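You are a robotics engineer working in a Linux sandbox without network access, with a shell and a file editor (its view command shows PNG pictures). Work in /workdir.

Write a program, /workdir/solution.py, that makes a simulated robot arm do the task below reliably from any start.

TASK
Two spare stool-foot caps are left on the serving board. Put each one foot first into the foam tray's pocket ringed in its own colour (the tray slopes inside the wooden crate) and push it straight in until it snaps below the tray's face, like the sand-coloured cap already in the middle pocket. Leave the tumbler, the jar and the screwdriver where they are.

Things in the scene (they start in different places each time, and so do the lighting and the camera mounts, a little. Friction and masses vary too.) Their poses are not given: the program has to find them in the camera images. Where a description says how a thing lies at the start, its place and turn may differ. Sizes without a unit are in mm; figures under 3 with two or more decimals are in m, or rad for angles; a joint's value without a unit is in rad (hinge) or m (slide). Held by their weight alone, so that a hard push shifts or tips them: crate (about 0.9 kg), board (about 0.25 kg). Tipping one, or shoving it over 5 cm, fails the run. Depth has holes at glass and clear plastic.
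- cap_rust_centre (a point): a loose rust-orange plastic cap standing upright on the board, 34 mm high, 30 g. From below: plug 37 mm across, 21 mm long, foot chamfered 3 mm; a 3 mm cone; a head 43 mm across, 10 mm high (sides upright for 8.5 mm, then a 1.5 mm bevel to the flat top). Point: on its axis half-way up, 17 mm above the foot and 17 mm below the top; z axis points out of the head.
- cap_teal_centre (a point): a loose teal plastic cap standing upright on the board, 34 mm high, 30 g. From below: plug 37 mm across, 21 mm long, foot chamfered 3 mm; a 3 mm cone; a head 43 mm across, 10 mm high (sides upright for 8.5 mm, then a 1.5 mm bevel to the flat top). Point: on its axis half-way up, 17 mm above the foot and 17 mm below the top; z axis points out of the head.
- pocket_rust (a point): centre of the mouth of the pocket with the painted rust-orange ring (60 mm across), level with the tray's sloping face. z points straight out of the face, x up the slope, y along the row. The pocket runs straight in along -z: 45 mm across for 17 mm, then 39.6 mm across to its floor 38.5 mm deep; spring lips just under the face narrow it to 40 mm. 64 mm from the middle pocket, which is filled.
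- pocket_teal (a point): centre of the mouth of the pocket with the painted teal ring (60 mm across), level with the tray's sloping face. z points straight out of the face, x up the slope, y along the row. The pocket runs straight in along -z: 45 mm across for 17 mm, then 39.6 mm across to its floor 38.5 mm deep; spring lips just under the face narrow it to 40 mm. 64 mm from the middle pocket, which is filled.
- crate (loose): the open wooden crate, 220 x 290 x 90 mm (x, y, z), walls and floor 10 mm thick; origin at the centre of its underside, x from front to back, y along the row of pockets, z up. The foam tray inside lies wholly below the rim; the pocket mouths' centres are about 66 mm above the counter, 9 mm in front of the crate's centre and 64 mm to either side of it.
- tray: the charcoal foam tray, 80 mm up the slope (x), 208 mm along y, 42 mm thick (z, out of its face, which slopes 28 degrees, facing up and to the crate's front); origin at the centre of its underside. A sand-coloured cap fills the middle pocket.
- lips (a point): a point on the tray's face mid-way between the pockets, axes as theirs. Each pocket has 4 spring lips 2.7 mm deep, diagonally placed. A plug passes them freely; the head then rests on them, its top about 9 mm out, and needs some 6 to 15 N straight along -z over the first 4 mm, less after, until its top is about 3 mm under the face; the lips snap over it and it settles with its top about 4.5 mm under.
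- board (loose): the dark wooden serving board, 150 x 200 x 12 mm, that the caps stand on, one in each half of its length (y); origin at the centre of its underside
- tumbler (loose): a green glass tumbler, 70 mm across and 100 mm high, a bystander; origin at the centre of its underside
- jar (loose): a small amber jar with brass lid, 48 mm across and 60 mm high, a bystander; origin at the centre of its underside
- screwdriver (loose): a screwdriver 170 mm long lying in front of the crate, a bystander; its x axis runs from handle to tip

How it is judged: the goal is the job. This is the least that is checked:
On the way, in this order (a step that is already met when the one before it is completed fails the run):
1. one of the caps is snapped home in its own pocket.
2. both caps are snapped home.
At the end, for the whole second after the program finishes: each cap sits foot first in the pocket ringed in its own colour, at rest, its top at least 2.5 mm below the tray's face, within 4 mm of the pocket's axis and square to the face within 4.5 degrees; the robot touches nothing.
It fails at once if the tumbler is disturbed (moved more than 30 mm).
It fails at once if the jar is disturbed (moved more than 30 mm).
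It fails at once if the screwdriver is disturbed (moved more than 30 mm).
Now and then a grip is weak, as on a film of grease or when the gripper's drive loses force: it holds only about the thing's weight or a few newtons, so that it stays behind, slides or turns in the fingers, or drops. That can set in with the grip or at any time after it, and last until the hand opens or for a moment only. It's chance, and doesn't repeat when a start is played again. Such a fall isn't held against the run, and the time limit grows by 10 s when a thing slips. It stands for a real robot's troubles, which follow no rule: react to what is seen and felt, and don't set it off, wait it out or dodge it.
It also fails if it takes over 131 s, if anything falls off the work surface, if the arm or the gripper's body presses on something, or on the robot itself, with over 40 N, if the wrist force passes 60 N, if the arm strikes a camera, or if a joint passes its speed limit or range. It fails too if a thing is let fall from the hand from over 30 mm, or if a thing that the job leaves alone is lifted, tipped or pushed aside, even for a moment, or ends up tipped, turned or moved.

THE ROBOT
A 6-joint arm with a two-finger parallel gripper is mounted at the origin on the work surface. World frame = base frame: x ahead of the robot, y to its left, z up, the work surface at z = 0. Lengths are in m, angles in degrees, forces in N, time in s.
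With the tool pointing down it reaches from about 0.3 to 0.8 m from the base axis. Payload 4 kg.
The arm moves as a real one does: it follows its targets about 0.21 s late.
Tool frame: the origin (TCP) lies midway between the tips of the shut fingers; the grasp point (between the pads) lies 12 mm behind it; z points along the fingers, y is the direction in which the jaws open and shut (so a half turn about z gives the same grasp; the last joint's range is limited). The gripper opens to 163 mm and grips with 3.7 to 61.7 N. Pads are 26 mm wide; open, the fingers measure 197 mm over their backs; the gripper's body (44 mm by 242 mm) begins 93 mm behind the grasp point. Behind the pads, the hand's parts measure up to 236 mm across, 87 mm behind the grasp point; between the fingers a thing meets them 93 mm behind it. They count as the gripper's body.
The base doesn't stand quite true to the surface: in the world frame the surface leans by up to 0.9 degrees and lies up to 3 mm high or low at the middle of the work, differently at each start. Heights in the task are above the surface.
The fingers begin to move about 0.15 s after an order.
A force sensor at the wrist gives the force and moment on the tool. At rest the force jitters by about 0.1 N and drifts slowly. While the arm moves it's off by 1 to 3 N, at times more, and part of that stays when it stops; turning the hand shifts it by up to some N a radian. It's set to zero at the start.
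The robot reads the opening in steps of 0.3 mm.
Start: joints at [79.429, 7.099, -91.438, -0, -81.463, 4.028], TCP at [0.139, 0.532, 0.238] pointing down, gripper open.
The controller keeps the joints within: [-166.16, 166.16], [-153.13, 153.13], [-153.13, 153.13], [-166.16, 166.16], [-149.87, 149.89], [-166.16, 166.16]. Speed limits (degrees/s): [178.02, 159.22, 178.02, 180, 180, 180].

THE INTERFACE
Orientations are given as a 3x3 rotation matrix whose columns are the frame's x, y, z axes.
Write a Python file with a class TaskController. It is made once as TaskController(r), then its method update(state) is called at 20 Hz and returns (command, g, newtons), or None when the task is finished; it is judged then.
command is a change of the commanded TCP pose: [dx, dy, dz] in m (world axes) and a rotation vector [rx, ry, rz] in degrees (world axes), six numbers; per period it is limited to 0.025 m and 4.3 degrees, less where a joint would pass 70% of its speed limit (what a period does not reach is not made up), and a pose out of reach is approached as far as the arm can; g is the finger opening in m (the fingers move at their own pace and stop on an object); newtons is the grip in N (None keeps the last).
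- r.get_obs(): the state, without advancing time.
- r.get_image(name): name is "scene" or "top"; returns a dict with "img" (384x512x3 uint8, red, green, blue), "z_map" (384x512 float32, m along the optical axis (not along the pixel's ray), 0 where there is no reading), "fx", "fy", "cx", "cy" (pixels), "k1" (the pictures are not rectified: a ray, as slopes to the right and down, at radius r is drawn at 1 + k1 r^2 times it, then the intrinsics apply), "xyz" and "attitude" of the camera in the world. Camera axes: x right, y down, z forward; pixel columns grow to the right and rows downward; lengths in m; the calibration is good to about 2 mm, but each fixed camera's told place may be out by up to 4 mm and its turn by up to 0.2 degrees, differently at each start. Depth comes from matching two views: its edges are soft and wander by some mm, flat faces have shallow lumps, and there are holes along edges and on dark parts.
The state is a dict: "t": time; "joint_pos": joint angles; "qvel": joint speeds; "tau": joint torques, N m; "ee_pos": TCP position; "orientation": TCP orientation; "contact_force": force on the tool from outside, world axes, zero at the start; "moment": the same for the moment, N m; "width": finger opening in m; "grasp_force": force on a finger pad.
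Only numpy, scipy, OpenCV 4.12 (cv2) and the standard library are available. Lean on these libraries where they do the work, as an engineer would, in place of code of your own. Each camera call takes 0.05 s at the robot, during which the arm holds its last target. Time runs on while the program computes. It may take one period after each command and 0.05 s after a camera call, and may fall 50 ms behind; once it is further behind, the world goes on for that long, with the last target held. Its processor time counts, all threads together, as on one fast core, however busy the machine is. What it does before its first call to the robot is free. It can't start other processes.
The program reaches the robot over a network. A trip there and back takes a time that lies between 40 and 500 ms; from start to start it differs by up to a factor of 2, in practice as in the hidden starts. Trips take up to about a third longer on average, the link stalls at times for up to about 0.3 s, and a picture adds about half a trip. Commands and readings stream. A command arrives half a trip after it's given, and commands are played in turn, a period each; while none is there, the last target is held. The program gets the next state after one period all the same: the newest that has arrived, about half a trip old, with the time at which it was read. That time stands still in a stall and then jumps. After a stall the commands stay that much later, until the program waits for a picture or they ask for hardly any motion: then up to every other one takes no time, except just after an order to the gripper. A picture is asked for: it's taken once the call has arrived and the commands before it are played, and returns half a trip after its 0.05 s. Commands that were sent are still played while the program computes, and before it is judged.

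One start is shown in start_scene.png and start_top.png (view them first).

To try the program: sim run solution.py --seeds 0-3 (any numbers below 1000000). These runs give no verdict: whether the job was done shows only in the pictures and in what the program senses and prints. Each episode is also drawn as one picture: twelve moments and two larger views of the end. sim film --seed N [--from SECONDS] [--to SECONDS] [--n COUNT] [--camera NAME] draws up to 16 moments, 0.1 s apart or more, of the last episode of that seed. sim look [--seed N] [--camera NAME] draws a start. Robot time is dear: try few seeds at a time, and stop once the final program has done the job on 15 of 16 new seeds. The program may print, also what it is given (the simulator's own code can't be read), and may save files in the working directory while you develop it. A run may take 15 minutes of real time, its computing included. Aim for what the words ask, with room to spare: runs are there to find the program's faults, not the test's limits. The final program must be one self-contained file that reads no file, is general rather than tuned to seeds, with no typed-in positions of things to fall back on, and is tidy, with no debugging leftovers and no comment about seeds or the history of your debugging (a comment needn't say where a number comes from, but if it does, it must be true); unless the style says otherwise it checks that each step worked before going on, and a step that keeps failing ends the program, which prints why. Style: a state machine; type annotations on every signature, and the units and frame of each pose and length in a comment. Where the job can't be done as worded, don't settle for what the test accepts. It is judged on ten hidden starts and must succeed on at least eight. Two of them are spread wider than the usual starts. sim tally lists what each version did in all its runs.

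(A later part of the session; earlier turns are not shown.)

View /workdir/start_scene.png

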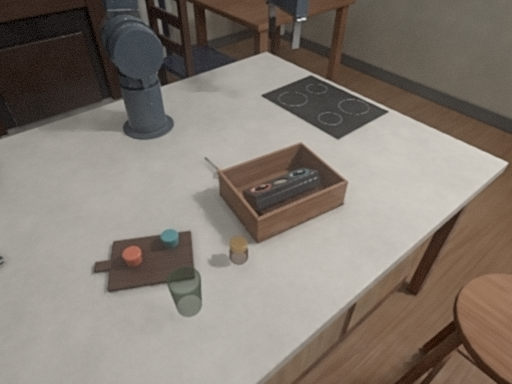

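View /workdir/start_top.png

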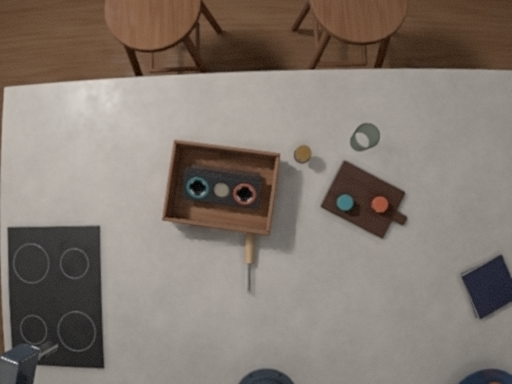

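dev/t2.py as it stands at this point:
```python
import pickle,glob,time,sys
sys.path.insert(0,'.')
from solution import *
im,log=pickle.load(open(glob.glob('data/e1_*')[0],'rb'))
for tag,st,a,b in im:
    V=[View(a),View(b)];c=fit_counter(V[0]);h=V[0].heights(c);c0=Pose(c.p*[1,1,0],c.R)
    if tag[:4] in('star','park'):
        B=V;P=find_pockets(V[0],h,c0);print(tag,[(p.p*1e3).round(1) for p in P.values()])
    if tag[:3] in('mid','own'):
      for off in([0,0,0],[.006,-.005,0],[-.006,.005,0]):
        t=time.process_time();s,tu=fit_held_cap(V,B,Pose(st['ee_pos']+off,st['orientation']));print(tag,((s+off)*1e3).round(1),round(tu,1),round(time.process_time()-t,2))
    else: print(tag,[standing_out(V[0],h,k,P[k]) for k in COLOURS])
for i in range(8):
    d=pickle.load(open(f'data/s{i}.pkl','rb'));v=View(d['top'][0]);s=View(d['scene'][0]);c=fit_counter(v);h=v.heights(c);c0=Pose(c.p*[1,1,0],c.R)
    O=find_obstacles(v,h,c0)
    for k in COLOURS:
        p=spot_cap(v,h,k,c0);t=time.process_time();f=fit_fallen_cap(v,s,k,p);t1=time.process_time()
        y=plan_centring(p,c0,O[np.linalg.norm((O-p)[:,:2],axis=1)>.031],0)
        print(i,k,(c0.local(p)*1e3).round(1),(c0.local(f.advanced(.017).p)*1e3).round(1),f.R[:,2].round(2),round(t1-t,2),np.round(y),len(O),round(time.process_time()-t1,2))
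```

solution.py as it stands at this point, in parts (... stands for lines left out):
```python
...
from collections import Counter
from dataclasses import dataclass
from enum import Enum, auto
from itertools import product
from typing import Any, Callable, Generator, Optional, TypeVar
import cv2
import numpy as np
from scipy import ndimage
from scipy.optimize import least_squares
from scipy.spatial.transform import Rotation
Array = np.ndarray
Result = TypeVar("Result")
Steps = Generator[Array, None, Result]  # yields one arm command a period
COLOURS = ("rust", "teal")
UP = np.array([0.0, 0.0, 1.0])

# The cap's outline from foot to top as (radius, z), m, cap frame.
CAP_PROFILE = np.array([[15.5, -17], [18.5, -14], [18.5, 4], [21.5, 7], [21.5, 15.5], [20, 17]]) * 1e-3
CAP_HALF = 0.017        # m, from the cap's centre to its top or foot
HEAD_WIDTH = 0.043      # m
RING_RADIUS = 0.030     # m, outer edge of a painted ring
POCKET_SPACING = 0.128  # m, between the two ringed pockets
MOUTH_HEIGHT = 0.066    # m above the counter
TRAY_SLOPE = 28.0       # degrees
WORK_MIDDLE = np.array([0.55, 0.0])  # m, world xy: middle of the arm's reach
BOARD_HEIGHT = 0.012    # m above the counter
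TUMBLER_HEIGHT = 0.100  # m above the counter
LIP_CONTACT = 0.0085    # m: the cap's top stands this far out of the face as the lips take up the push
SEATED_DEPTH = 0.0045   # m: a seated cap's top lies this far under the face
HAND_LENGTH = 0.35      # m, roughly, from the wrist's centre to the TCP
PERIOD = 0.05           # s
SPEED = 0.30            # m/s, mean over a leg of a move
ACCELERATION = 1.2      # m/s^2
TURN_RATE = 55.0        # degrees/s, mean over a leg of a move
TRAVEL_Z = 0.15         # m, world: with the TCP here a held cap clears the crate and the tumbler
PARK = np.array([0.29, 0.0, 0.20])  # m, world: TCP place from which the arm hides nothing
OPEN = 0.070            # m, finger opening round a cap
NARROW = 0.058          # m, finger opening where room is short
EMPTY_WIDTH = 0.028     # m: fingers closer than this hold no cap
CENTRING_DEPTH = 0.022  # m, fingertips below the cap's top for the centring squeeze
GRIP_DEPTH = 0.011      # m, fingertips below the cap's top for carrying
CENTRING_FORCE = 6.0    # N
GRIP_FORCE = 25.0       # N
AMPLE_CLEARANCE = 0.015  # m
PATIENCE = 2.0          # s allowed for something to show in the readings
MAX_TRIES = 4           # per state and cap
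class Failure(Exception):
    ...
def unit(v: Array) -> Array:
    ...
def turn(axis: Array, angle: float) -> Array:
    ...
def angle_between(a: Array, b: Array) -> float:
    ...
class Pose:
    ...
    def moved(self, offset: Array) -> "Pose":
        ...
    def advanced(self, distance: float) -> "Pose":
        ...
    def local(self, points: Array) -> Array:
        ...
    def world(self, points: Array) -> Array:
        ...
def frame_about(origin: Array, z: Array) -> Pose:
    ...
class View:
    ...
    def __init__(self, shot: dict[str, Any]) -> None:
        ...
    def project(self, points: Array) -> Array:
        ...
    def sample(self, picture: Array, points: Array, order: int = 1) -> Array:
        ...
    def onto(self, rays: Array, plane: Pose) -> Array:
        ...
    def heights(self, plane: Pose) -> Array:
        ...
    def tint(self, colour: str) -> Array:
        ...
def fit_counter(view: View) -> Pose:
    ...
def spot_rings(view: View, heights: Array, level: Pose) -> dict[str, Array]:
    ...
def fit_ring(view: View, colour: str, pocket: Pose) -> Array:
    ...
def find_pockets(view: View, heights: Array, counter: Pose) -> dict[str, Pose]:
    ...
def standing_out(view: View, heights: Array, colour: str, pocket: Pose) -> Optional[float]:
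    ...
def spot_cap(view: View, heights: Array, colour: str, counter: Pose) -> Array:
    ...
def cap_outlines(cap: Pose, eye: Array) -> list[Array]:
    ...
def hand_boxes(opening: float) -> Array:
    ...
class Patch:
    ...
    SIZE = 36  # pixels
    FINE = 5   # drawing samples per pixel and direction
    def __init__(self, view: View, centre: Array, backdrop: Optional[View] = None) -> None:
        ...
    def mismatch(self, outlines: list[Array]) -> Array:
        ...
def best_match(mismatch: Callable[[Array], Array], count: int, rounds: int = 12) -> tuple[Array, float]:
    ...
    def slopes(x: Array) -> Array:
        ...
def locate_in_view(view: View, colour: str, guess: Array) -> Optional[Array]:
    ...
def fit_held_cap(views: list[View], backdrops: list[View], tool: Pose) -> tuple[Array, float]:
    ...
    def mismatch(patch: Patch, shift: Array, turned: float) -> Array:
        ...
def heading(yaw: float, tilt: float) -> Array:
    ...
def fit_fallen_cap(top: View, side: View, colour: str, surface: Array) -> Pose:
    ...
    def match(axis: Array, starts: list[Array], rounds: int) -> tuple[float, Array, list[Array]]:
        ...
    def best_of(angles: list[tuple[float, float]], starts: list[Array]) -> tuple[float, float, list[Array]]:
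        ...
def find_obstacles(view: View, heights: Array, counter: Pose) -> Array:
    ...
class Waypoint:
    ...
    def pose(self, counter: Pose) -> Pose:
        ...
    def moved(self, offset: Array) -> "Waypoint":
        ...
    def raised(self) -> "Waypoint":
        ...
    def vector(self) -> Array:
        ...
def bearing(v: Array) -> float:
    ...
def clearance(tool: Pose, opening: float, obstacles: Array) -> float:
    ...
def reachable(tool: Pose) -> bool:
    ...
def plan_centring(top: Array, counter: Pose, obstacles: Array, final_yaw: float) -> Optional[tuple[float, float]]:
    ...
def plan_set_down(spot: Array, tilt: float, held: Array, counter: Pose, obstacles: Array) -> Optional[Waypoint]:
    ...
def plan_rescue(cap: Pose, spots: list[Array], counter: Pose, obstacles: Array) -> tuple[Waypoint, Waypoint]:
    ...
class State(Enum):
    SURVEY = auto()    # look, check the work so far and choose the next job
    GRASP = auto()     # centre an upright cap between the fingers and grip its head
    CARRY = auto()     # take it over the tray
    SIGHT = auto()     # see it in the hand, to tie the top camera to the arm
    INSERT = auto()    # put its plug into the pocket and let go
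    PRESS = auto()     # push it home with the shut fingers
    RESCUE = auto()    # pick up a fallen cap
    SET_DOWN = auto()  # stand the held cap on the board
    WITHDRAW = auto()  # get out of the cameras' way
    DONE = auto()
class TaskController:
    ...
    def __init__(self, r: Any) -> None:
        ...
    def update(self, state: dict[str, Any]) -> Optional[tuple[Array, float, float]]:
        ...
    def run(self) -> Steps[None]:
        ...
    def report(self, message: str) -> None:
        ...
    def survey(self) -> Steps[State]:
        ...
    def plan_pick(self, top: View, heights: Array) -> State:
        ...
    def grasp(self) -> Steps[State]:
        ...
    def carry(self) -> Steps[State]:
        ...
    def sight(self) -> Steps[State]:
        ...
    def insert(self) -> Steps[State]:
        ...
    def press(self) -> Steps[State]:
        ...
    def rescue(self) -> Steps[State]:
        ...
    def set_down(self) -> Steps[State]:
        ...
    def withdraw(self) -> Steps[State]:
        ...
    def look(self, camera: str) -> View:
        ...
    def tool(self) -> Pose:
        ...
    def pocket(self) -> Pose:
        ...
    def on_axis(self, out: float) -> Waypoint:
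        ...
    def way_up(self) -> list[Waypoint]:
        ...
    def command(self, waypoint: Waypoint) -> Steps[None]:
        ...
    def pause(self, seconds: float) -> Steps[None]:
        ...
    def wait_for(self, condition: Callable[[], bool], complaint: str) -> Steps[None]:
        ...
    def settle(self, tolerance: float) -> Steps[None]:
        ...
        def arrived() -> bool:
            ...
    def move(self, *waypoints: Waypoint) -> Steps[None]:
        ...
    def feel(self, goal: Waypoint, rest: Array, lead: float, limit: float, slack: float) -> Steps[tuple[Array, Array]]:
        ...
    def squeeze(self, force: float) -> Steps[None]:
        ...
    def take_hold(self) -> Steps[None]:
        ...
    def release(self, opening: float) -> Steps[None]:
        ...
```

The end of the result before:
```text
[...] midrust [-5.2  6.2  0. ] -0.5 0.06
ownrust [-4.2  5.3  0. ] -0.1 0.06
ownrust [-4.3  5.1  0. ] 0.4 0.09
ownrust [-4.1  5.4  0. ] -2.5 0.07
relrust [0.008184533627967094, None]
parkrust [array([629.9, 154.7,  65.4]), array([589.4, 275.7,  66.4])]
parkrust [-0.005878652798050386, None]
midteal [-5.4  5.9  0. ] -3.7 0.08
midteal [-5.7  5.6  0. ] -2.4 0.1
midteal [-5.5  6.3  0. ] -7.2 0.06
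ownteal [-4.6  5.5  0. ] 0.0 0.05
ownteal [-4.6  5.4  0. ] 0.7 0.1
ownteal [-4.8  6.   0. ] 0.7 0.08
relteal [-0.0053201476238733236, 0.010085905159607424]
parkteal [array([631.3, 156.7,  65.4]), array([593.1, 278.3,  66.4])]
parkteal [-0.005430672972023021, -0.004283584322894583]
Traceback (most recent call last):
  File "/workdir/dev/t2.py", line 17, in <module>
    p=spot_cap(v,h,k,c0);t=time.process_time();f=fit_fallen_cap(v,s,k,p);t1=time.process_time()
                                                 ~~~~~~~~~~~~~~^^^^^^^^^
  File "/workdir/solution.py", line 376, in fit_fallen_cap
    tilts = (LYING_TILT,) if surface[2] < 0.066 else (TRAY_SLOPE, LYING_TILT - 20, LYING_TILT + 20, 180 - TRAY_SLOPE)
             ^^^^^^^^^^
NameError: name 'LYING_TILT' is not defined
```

```bash
cd /workdir; sed -i 's/^RING_RADIUS = /LYING_TILT = 82.0       # degrees from upright of a cap on its side, resting on head and plug\nRING_RADIUS = /' solution.py
OMP_NUM_THREADS=1 python3 dev/t2.py | tail -16
cat > dev/logtail.py <<'E'

import pickle
_Base=TaskController
class TaskController(_Base):
    def __init__(s,r):
        s.im=[];s.log=[];s.tag='';s.vis={}
        for n in 'survey grasp carry sight insert press rescue set_down withdraw'.split():
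            def wrap(n=n,f=getattr(s,n)):
                s.tag=n;s.t0=s.obs['t'];s.vis[n]=s.vis.get(n,0)+1;print('[%s %.1f]'%(n,s.obs['t']),end=' ');return f()
            setattr(s,n,wrap)
        super().__init__(r)
    def look(s,c):
        d=s.robot.get_image(c);s.im.append((s.tag,s.colour,c,s.obs,d,s.bias));return View(d)
    def inject(s,o): return o
    def update(s,st):
        o=super().update(st)
        s.log.append((s.tag,s.colour,st,s.commanded.p,(s.pocket().p,s.pocket().R) if s.pockets else None,s.holding))
        if o is None or (st['t']>129 and not hasattr(s,'dumped')):
            s.dumped=1;nm='data/r_%d.pkl'%(s.im[0][4]['xyz'][0]*1e6);print(nm);pickle.dump((s.im,s.log),open(nm,'wb'))
        return o and s.inject(o)
E
cat solution.py dev/logtail.py > dev/run.py; sim run dev/run.py --seeds 0,5,6,7
```

```text
parkrust [array([629.9, 154.7,  65.4]), array([589.4, 275.7,  66.4])]
parkrust [-0.005878652798050386, None]
midteal [-5.4  5.9  0. ] -3.7 0.08
midteal [-5.7  5.6  0. ] -2.4 0.1
midteal [-5.5  6.3  0. ] -7.2 0.07
ownteal [-4.6  5.5  0. ] 0.0 0.06
ownteal [-4.6  5.4  0. ] 0.7 0.11
ownteal [-4.8  6.   0. ] 0.7 0.08
relteal [-0.0053201476238733236, 0.010085905159607424]
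parkteal [array([631.3, 156.7,  65.4]), array([593.1, 278.3,  66.4])]
parkteal [-0.005430672972023021, -0.004283584322894583]
0 rust [  46.4 -162.9   45.8] [  47.1 -163.4   46. ] [-0. -0.  1.] 0.26 [90. -0.] 30896 0.03
0 teal [  44.9 -282.2   44.7] [  45.7 -283.5   45.2] [-0. -0.  1.] 0.25 [-100.  -10.] 30896 0.03
1 rust [ -77.6 -205.9   44.9] [ -78.8 -206.6   45.2] [-0. -0.  1.] 0.22 [-129.  -39.] 29872 0.02
1 teal [  -9.8 -130.9   45.6] [  -9.9 -131.5   45.7] [-0. -0.  1.] 0.23 [-89.   1.] 29872 0.02
2 rust [  62.2 -307.5   43.8] [  63.6 -312.3   44.5] [-0. -0.  1.] 0.25 [93.  3.] 28456 0.03
seed 0: ran (64.74 s, 0.37 s of it while the program computed)
  peaks (forces smoothed over 0.04 s; joint_speed as a share of its limit): {'wrist_N': 6.19, 'joint_speed': 0.5}
  printed:
    [survey 0.0] [grasp 0.0] [carry 10.0] [sight 13.4]   14.8 s  the rust cap is seen [1.9 1.6] mm off, turned -5 degrees
    [insert 14.8] [press 20.3]   28.0 s  pushed the rust cap 3.9 mm under the face; the lips took 6 N
    [withdraw 28.0] [survey 30.0]   30.8 s  the rust cap's top is seen 6.4 mm under the face
    [grasp 30.8] [carry 38.9] [sight 42.5]   44.0 s  the teal cap is seen [0.9 0.2] mm off, turned -7 degrees
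    [insert 44.0] [press 49.5]   57.4 s  pushed the teal cap 4.0 mm under the face; the lips took 6 N
    [withdraw 57.4] [survey 59.6]   60.1 s  SURVEY failed: the two ringed pockets cannot be seen
    [withdraw 60.1] [survey 61.0]   61.0 s  SURVEY failed: the two ringed pockets cannot be seen
    [withdraw 61.0] [survey 61.7]   61.7 s  SURVEY failed: the two ringed pockets cannot be seen
    [withdraw 61.7] [survey 62.5]   62.5 s  SURVEY failed: the two ringed pockets cannot be seen
      62.5 s  giving up: SURVEY failed 4 times
    data/r_505827.pkl
seed 5: ran (71.55 s, 0.4 s of it while the program computed)
  peaks (forces smoothed over 0.04 s; joint_speed as a share of its limit): {'wrist_N': 6.53, 'joint_speed': 0.48}
  printed:
    [survey 0.0] [grasp 0.0] [carry 10.5] [sight 14.0]   15.5 s  the rust cap is seen [-1.7  0.9] mm off, turned 0 degrees
    [insert 15.5] [press 21.4]   32.0 s  pushed the rust cap 3.8 mm under the face; the lips took 5 N
    [withdraw 32.0] [survey 33.8]   34.4 s  the rust cap's top is seen 4.8 mm under the face
    [grasp 34.4] [carry 44.4] [sight 48.1]   49.7 s  the teal cap is seen [-0.9  0.4] mm off, turned 0 degrees
    [insert 49.7] [press 55.7]   66.6 s  pushed the teal cap 3.8 mm under the face; the lips took 7 N
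    [withdraw 66.6] [survey 68.6]   69.2 s  the rust cap's top is seen 4.2 mm under the face
      69.2 s  the teal cap's top is seen 4.2 mm under the face
      69.2 s  both caps are home
    data/r_499735.pkl
seed 6: ran (63.2 s, 0.43 s of it while the program computed)
  peaks (forces smoothed over 0.04 s; joint_speed as a share of its limit): {'wrist_N': 8.6, 'joint_speed': 0.56}
  printed:
    [survey 0.0] [grasp 0.0] [carry 10.9] [sight 14.3]   15.5 s  the rust cap is seen [-3.1 -2.8] mm off, turned -5 degrees
    [insert 15.5] [press 21.0]   29.1 s  pushed the rust cap 3.8 mm under the face; the lips took 7 N
    [withdraw 29.1] [survey 31.1]   31.5 s  the rust cap's top is seen 3.8 mm under the face
    [grasp 31.5] [carry 40.0] [sight 43.8]   45.0 s  the teal cap is seen [-0.1  0. ] mm off, turned -6 degrees
    [insert 45.0] [press 50.3]   58.5 s  pushed the teal cap 3.8 mm under the face; the lips took 8 N
    [withdraw 58.5] [survey 60.6]   61.0 s  the rust cap's top is seen 4.0 mm under the face
      61.0 s  the teal cap's top is seen 5.4 mm under the face
      61.0 s  both caps are home
    data/r_540513.pkl
seed 7: ran (59.13 s, 0.42 s of it while the program computed)
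  peaks (forces smoothed over 0.04 s; joint_speed as a share of its limit): {'wrist_N': 8.28, 'joint_speed': 0.57}
  printed:
    [survey 0.0] [grasp 0.0] [carry 10.4] [sight 14.5]   15.5 s  the rust cap is seen [-0.5 -3.2] mm off, turned 3 degrees
    [insert 15.5] [press 20.6]   27.6 s  pushed the rust cap 3.9 mm under the face; the lips took 7 N
    [withdraw 27.6] [survey 29.4]   29.8 s  the rust cap's top is seen 5.2 mm under the face
    [grasp 29.8] [carry 37.5] [sight 41.0]   42.0 s  the teal cap is seen [ 0.3 -0.2] mm off, turned 1 degrees
    [insert 42.0] [press 47.4]   54.5 s  pushed the teal cap 3.9 mm under the face; the lips took 8 N
    [withdraw 54.5] [survey 56.7]   57.0 s  the rust cap's top is seen 3.6 mm under the face
      57.0 s  the teal cap's top is seen 4.0 mm under the face
      57.0 s  both caps are home
    data/r_479264.pkl
seed 0 drawn, picture: /workdir/pics/film_14_0.png
seed 5 drawn, picture: /workdir/pics/film_14_5.png
seed 6 drawn, picture: /workdir/pics/film_14_6.png
seed 7 drawn, picture: /workdir/pics/film_14_7.png
4 run
AttributeError: 'NoneType' object has no attribute 'rint'

The above exception was the direct cause of the following exception:

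Traceback (most recent call last):
  File "/workdir/dev/t2.py", line 19, in <module>
    print(i,k,(c0.local(p)*1e3).round(1),(c0.local(f.advanced(.017).p)*1e3).round(1),f.R[:,2].round(2),round(t1-t,2),np.round(y),len(O),round(time.process_time()-t1,2))
                                                                                                                     ~~~~~~~~^^^
TypeError: loop of ufunc does not support argument 0 of type NoneType which has no callable rint method
```

```bash
cd /workdir; cat > dev/t3.py <<'E'
import pickle,sys
sys.path.insert(0,'.')
from solution import *
im,log=pickle.load(open('data/r_505827.pkl','rb'));view=View(im[-1][4]);c=fit_counter(view);heights=view.heights(c)
radius = np.hypot(*np.mgrid[-15:16, -15:16]) * .0027
paint, foam = (radius > 0.021) & (radius < 0.028), (radius > 0.031) & (radius < 0.036)
paint, foam = paint / paint.sum(), foam / foam.sum()
contrast = cv2.filter2D(np.log(view.ycc[..., 0] + 10), -1, paint - foam)
raised = cv2.filter2D((abs(heights - MOUTH_HEIGHT) < 0.024).astype(np.float32), -1, foam)
for u,v in((136,177),(180,192)):print(contrast[v-1:v+2,u-1:u+2].max(),raised[v,u],[cv2.filter2D(view.tint(k), -1, paint)[v,u] for k in COLOURS])
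print(im[-1][3])
d=pickle.load(open(f'data/s2.pkl','rb'));v=View(d['top'][0]);c=fit_counter(v);h=v.heights(c);c0=Pose(c.p*[1,1,0],c.R)
O=find_obstacles(v,h,c0);I=v.rgb.copy();uv=v.project(O[:len(O)//4]).round().astype(int);I[uv[:,1].clip(0,383),uv[:,0].clip(0,511),2]=255
p=spot_cap(v,h,'teal',c0);print(p,np.sort(np.linalg.norm((O[:len(O)//4]-p)[:,:2],axis=1))[200:300].round(3))
cv2.imwrite('dev/a.png',cv2.resize(np.hstack([view.rgb,I])[...,::-1],None,fx=1.9,fy=1.9,interpolation=0).astype(np.uint8))
E
python3 dev/t3.py
```

View /workdir/dev/a.png

```text
0.36593112 0.8484849 [np.float32(-0.22082752), np.float32(0.2053511)]
0.44466087 0.90909094 [np.float32(0.20978247), np.float32(-0.36668316)]
{'t': 62.4833, 'joint_pos': array([   6.88028047,  -37.30238284, -132.02696985,    0.66094598,
        -85.35004043,    6.82480427]), 'qvel': array([ 0.03097244, -0.04185759, -0.03036283,  0.00334303,  0.05381126,
       -0.0031276 ]), 'tau': array([-8.0606444 , -6.93765936, 16.72297223,  1.18849996, -1.25911009,
       -0.22546128]), 'ee_pos': array([2.90020137e-01, 6.49487148e-05, 2.00297358e-01]), 'orientation': array([[ 9.99996449e-01,  1.05650829e-05, -2.66503146e-03],
       [ 4.05709032e-05, -9.99936611e-01,  1.12592840e-02],
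       [-2.66474357e-03, -1.12593521e-02, -9.99933061e-01]]), 'contact_force': array([ 3.87571436, -4.51105879, -0.01269044]), 'moment': array([-0.15715662, -0.14285078, -0.04794763]), 'grasp_force': 0.0, 'width': 0.000332}
[ 0.54063043 -0.35652477  0.04024662] [0.024 0.025 0.026 0.026 0.026 0.026 0.026 0.026 0.027 0.027 0.027 0.027
 0.027 0.027 0.028 0.028 0.028 0.028 0.028 0.029 0.029 0.029 0.03  0.03
 0.03  0.031 0.031 0.033 0.033 0.033 0.035 0.035 0.036 0.066 0.066 0.067
 0.068 0.068 0.068 0.069 0.07  0.07  0.07  0.07  0.071 0.071 0.072 0.072
 0.072 0.072 0.073 0.073 0.073 0.073 0.074 0.074 0.074 0.074 0.075 0.075
 0.075 0.075 0.075 0.076 0.076 0.077 0.077 0.077 0.077 0.077 0.077 0.078
 0.078 0.078 0.078 0.078 0.079 0.079 0.079 0.079 0.08  0.08  0.08  0.08
 0.08  0.081 0.081 0.081 0.081 0.082 0.082 0.082 0.082 0.082 0.082 0.083
 0.083 0.083 0.083 0.083]
```

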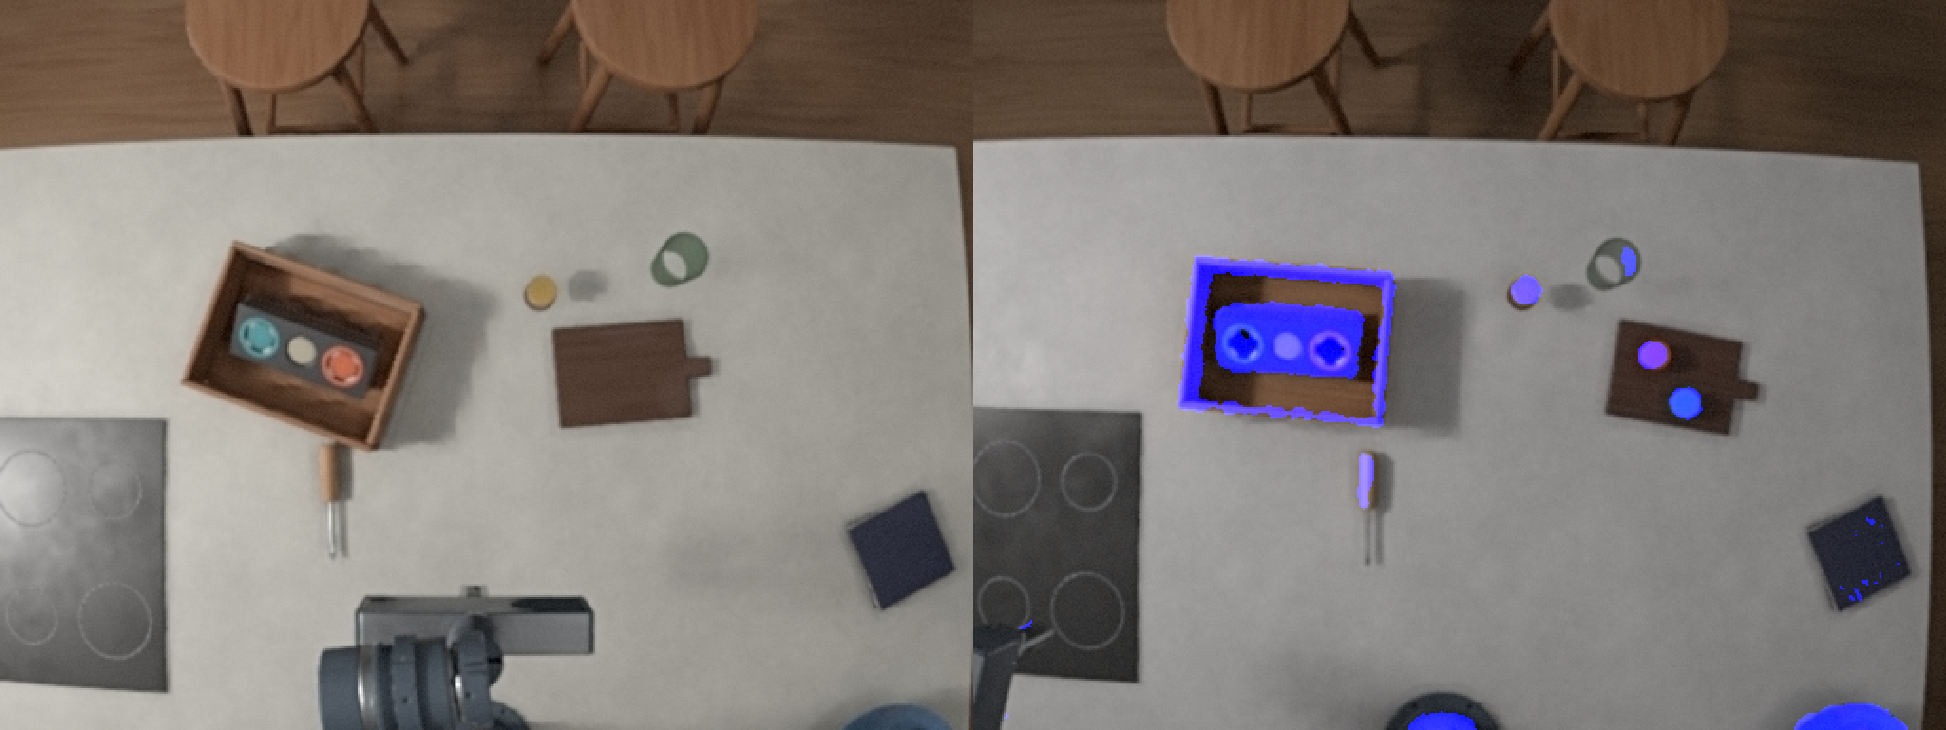

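```bash
cd /workdir; cat >> dev/t3.py <<'E'
np.set_printoptions(linewidth=200)
for u,v in((136,177),(180,192)):print((contrast[v-4:v+5,u-8:u+9]*100).astype(int))
c=fit_counter(view)
for colour in COLOURS:
        score = contrast * (raised>.55) * (cv2.filter2D(view.tint(colour), -1, paint) > 0.05)
        peaks = (score == ndimage.maximum_filter(score, 9)) & (score > 0.08);print(np.argwhere(peaks).tolist(),score[peaks])
E
python3 dev/t3.py | tail -22
```

```text
 0.08  0.081 0.081 0.081 0.081 0.082 0.082 0.082 0.082 0.082 0.082 0.083
 0.083 0.083 0.083 0.083]
[[ 8 15 26 35 39 36 28 22 18 15 13 15 19 20 15  8  3]
 [ 5 12 22 29 32 31 26 23 22 18 16 17 21 21 18 11  7]
 [ 7 13 21 26 29 28 26 27 27 23 19 18 20 20 17 13 11]
 [11 18 24 29 31 30 30 33 33 27 21 18 17 16 13 12 13]
 [14 22 29 34 34 34 34 36 35 28 20 14 11  8  7  8 12]
 [13 23 31 36 36 34 33 34 32 25 18 12  7  2  0  2  7]
 [11 21 30 34 33 29 28 28 26 21 17 12  6  0 -3 -1  2]
 [ 8 17 26 30 27 22 19 19 19 18 16 12  6  0 -3 -2  0]
 [ 5 12 20 23 21 15 12 12 14 15 15 12  6  0 -2 -1  0]]
[[ 9  9  8  9 12 16 18 18 16 14 14 17 21 22 21 17 12]
 [ 5  3  3  4  8 14 19 21 20 17 16 19 24 27 26 22 17]
 [ 2  0  0  0  6 15 24 29 28 23 19 21 25 28 29 27 21]
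 [ 0 -1 -1  1  8 19 31 38 37 30 23 22 25 27 29 27 23]
 [-1 -2 -1  2 10 23 36 44 42 33 24 21 21 24 25 25 22]
 [-3 -3 -1  3 10 21 33 40 39 31 23 19 18 19 19 20 17]
 [-4 -2  0  3  8 14 22 27 28 24 19 17 16 15 14 12  9]
 [-5 -2  0  3  5  7 11 14 16 16 16 15 14 12 10  7  4]
 [-5 -2  1  3  4  4  5  7  9 11 13 13 12  9  5  2  0]]
[[184, 165], [190, 186], [192, 179], [200, 176]] [0.17242369 0.2979229  0.44466087 0.1274649 ]
[[172, 132], [177, 147], [178, 132]] [0.43069947 0.16921517 0.36624646]
```

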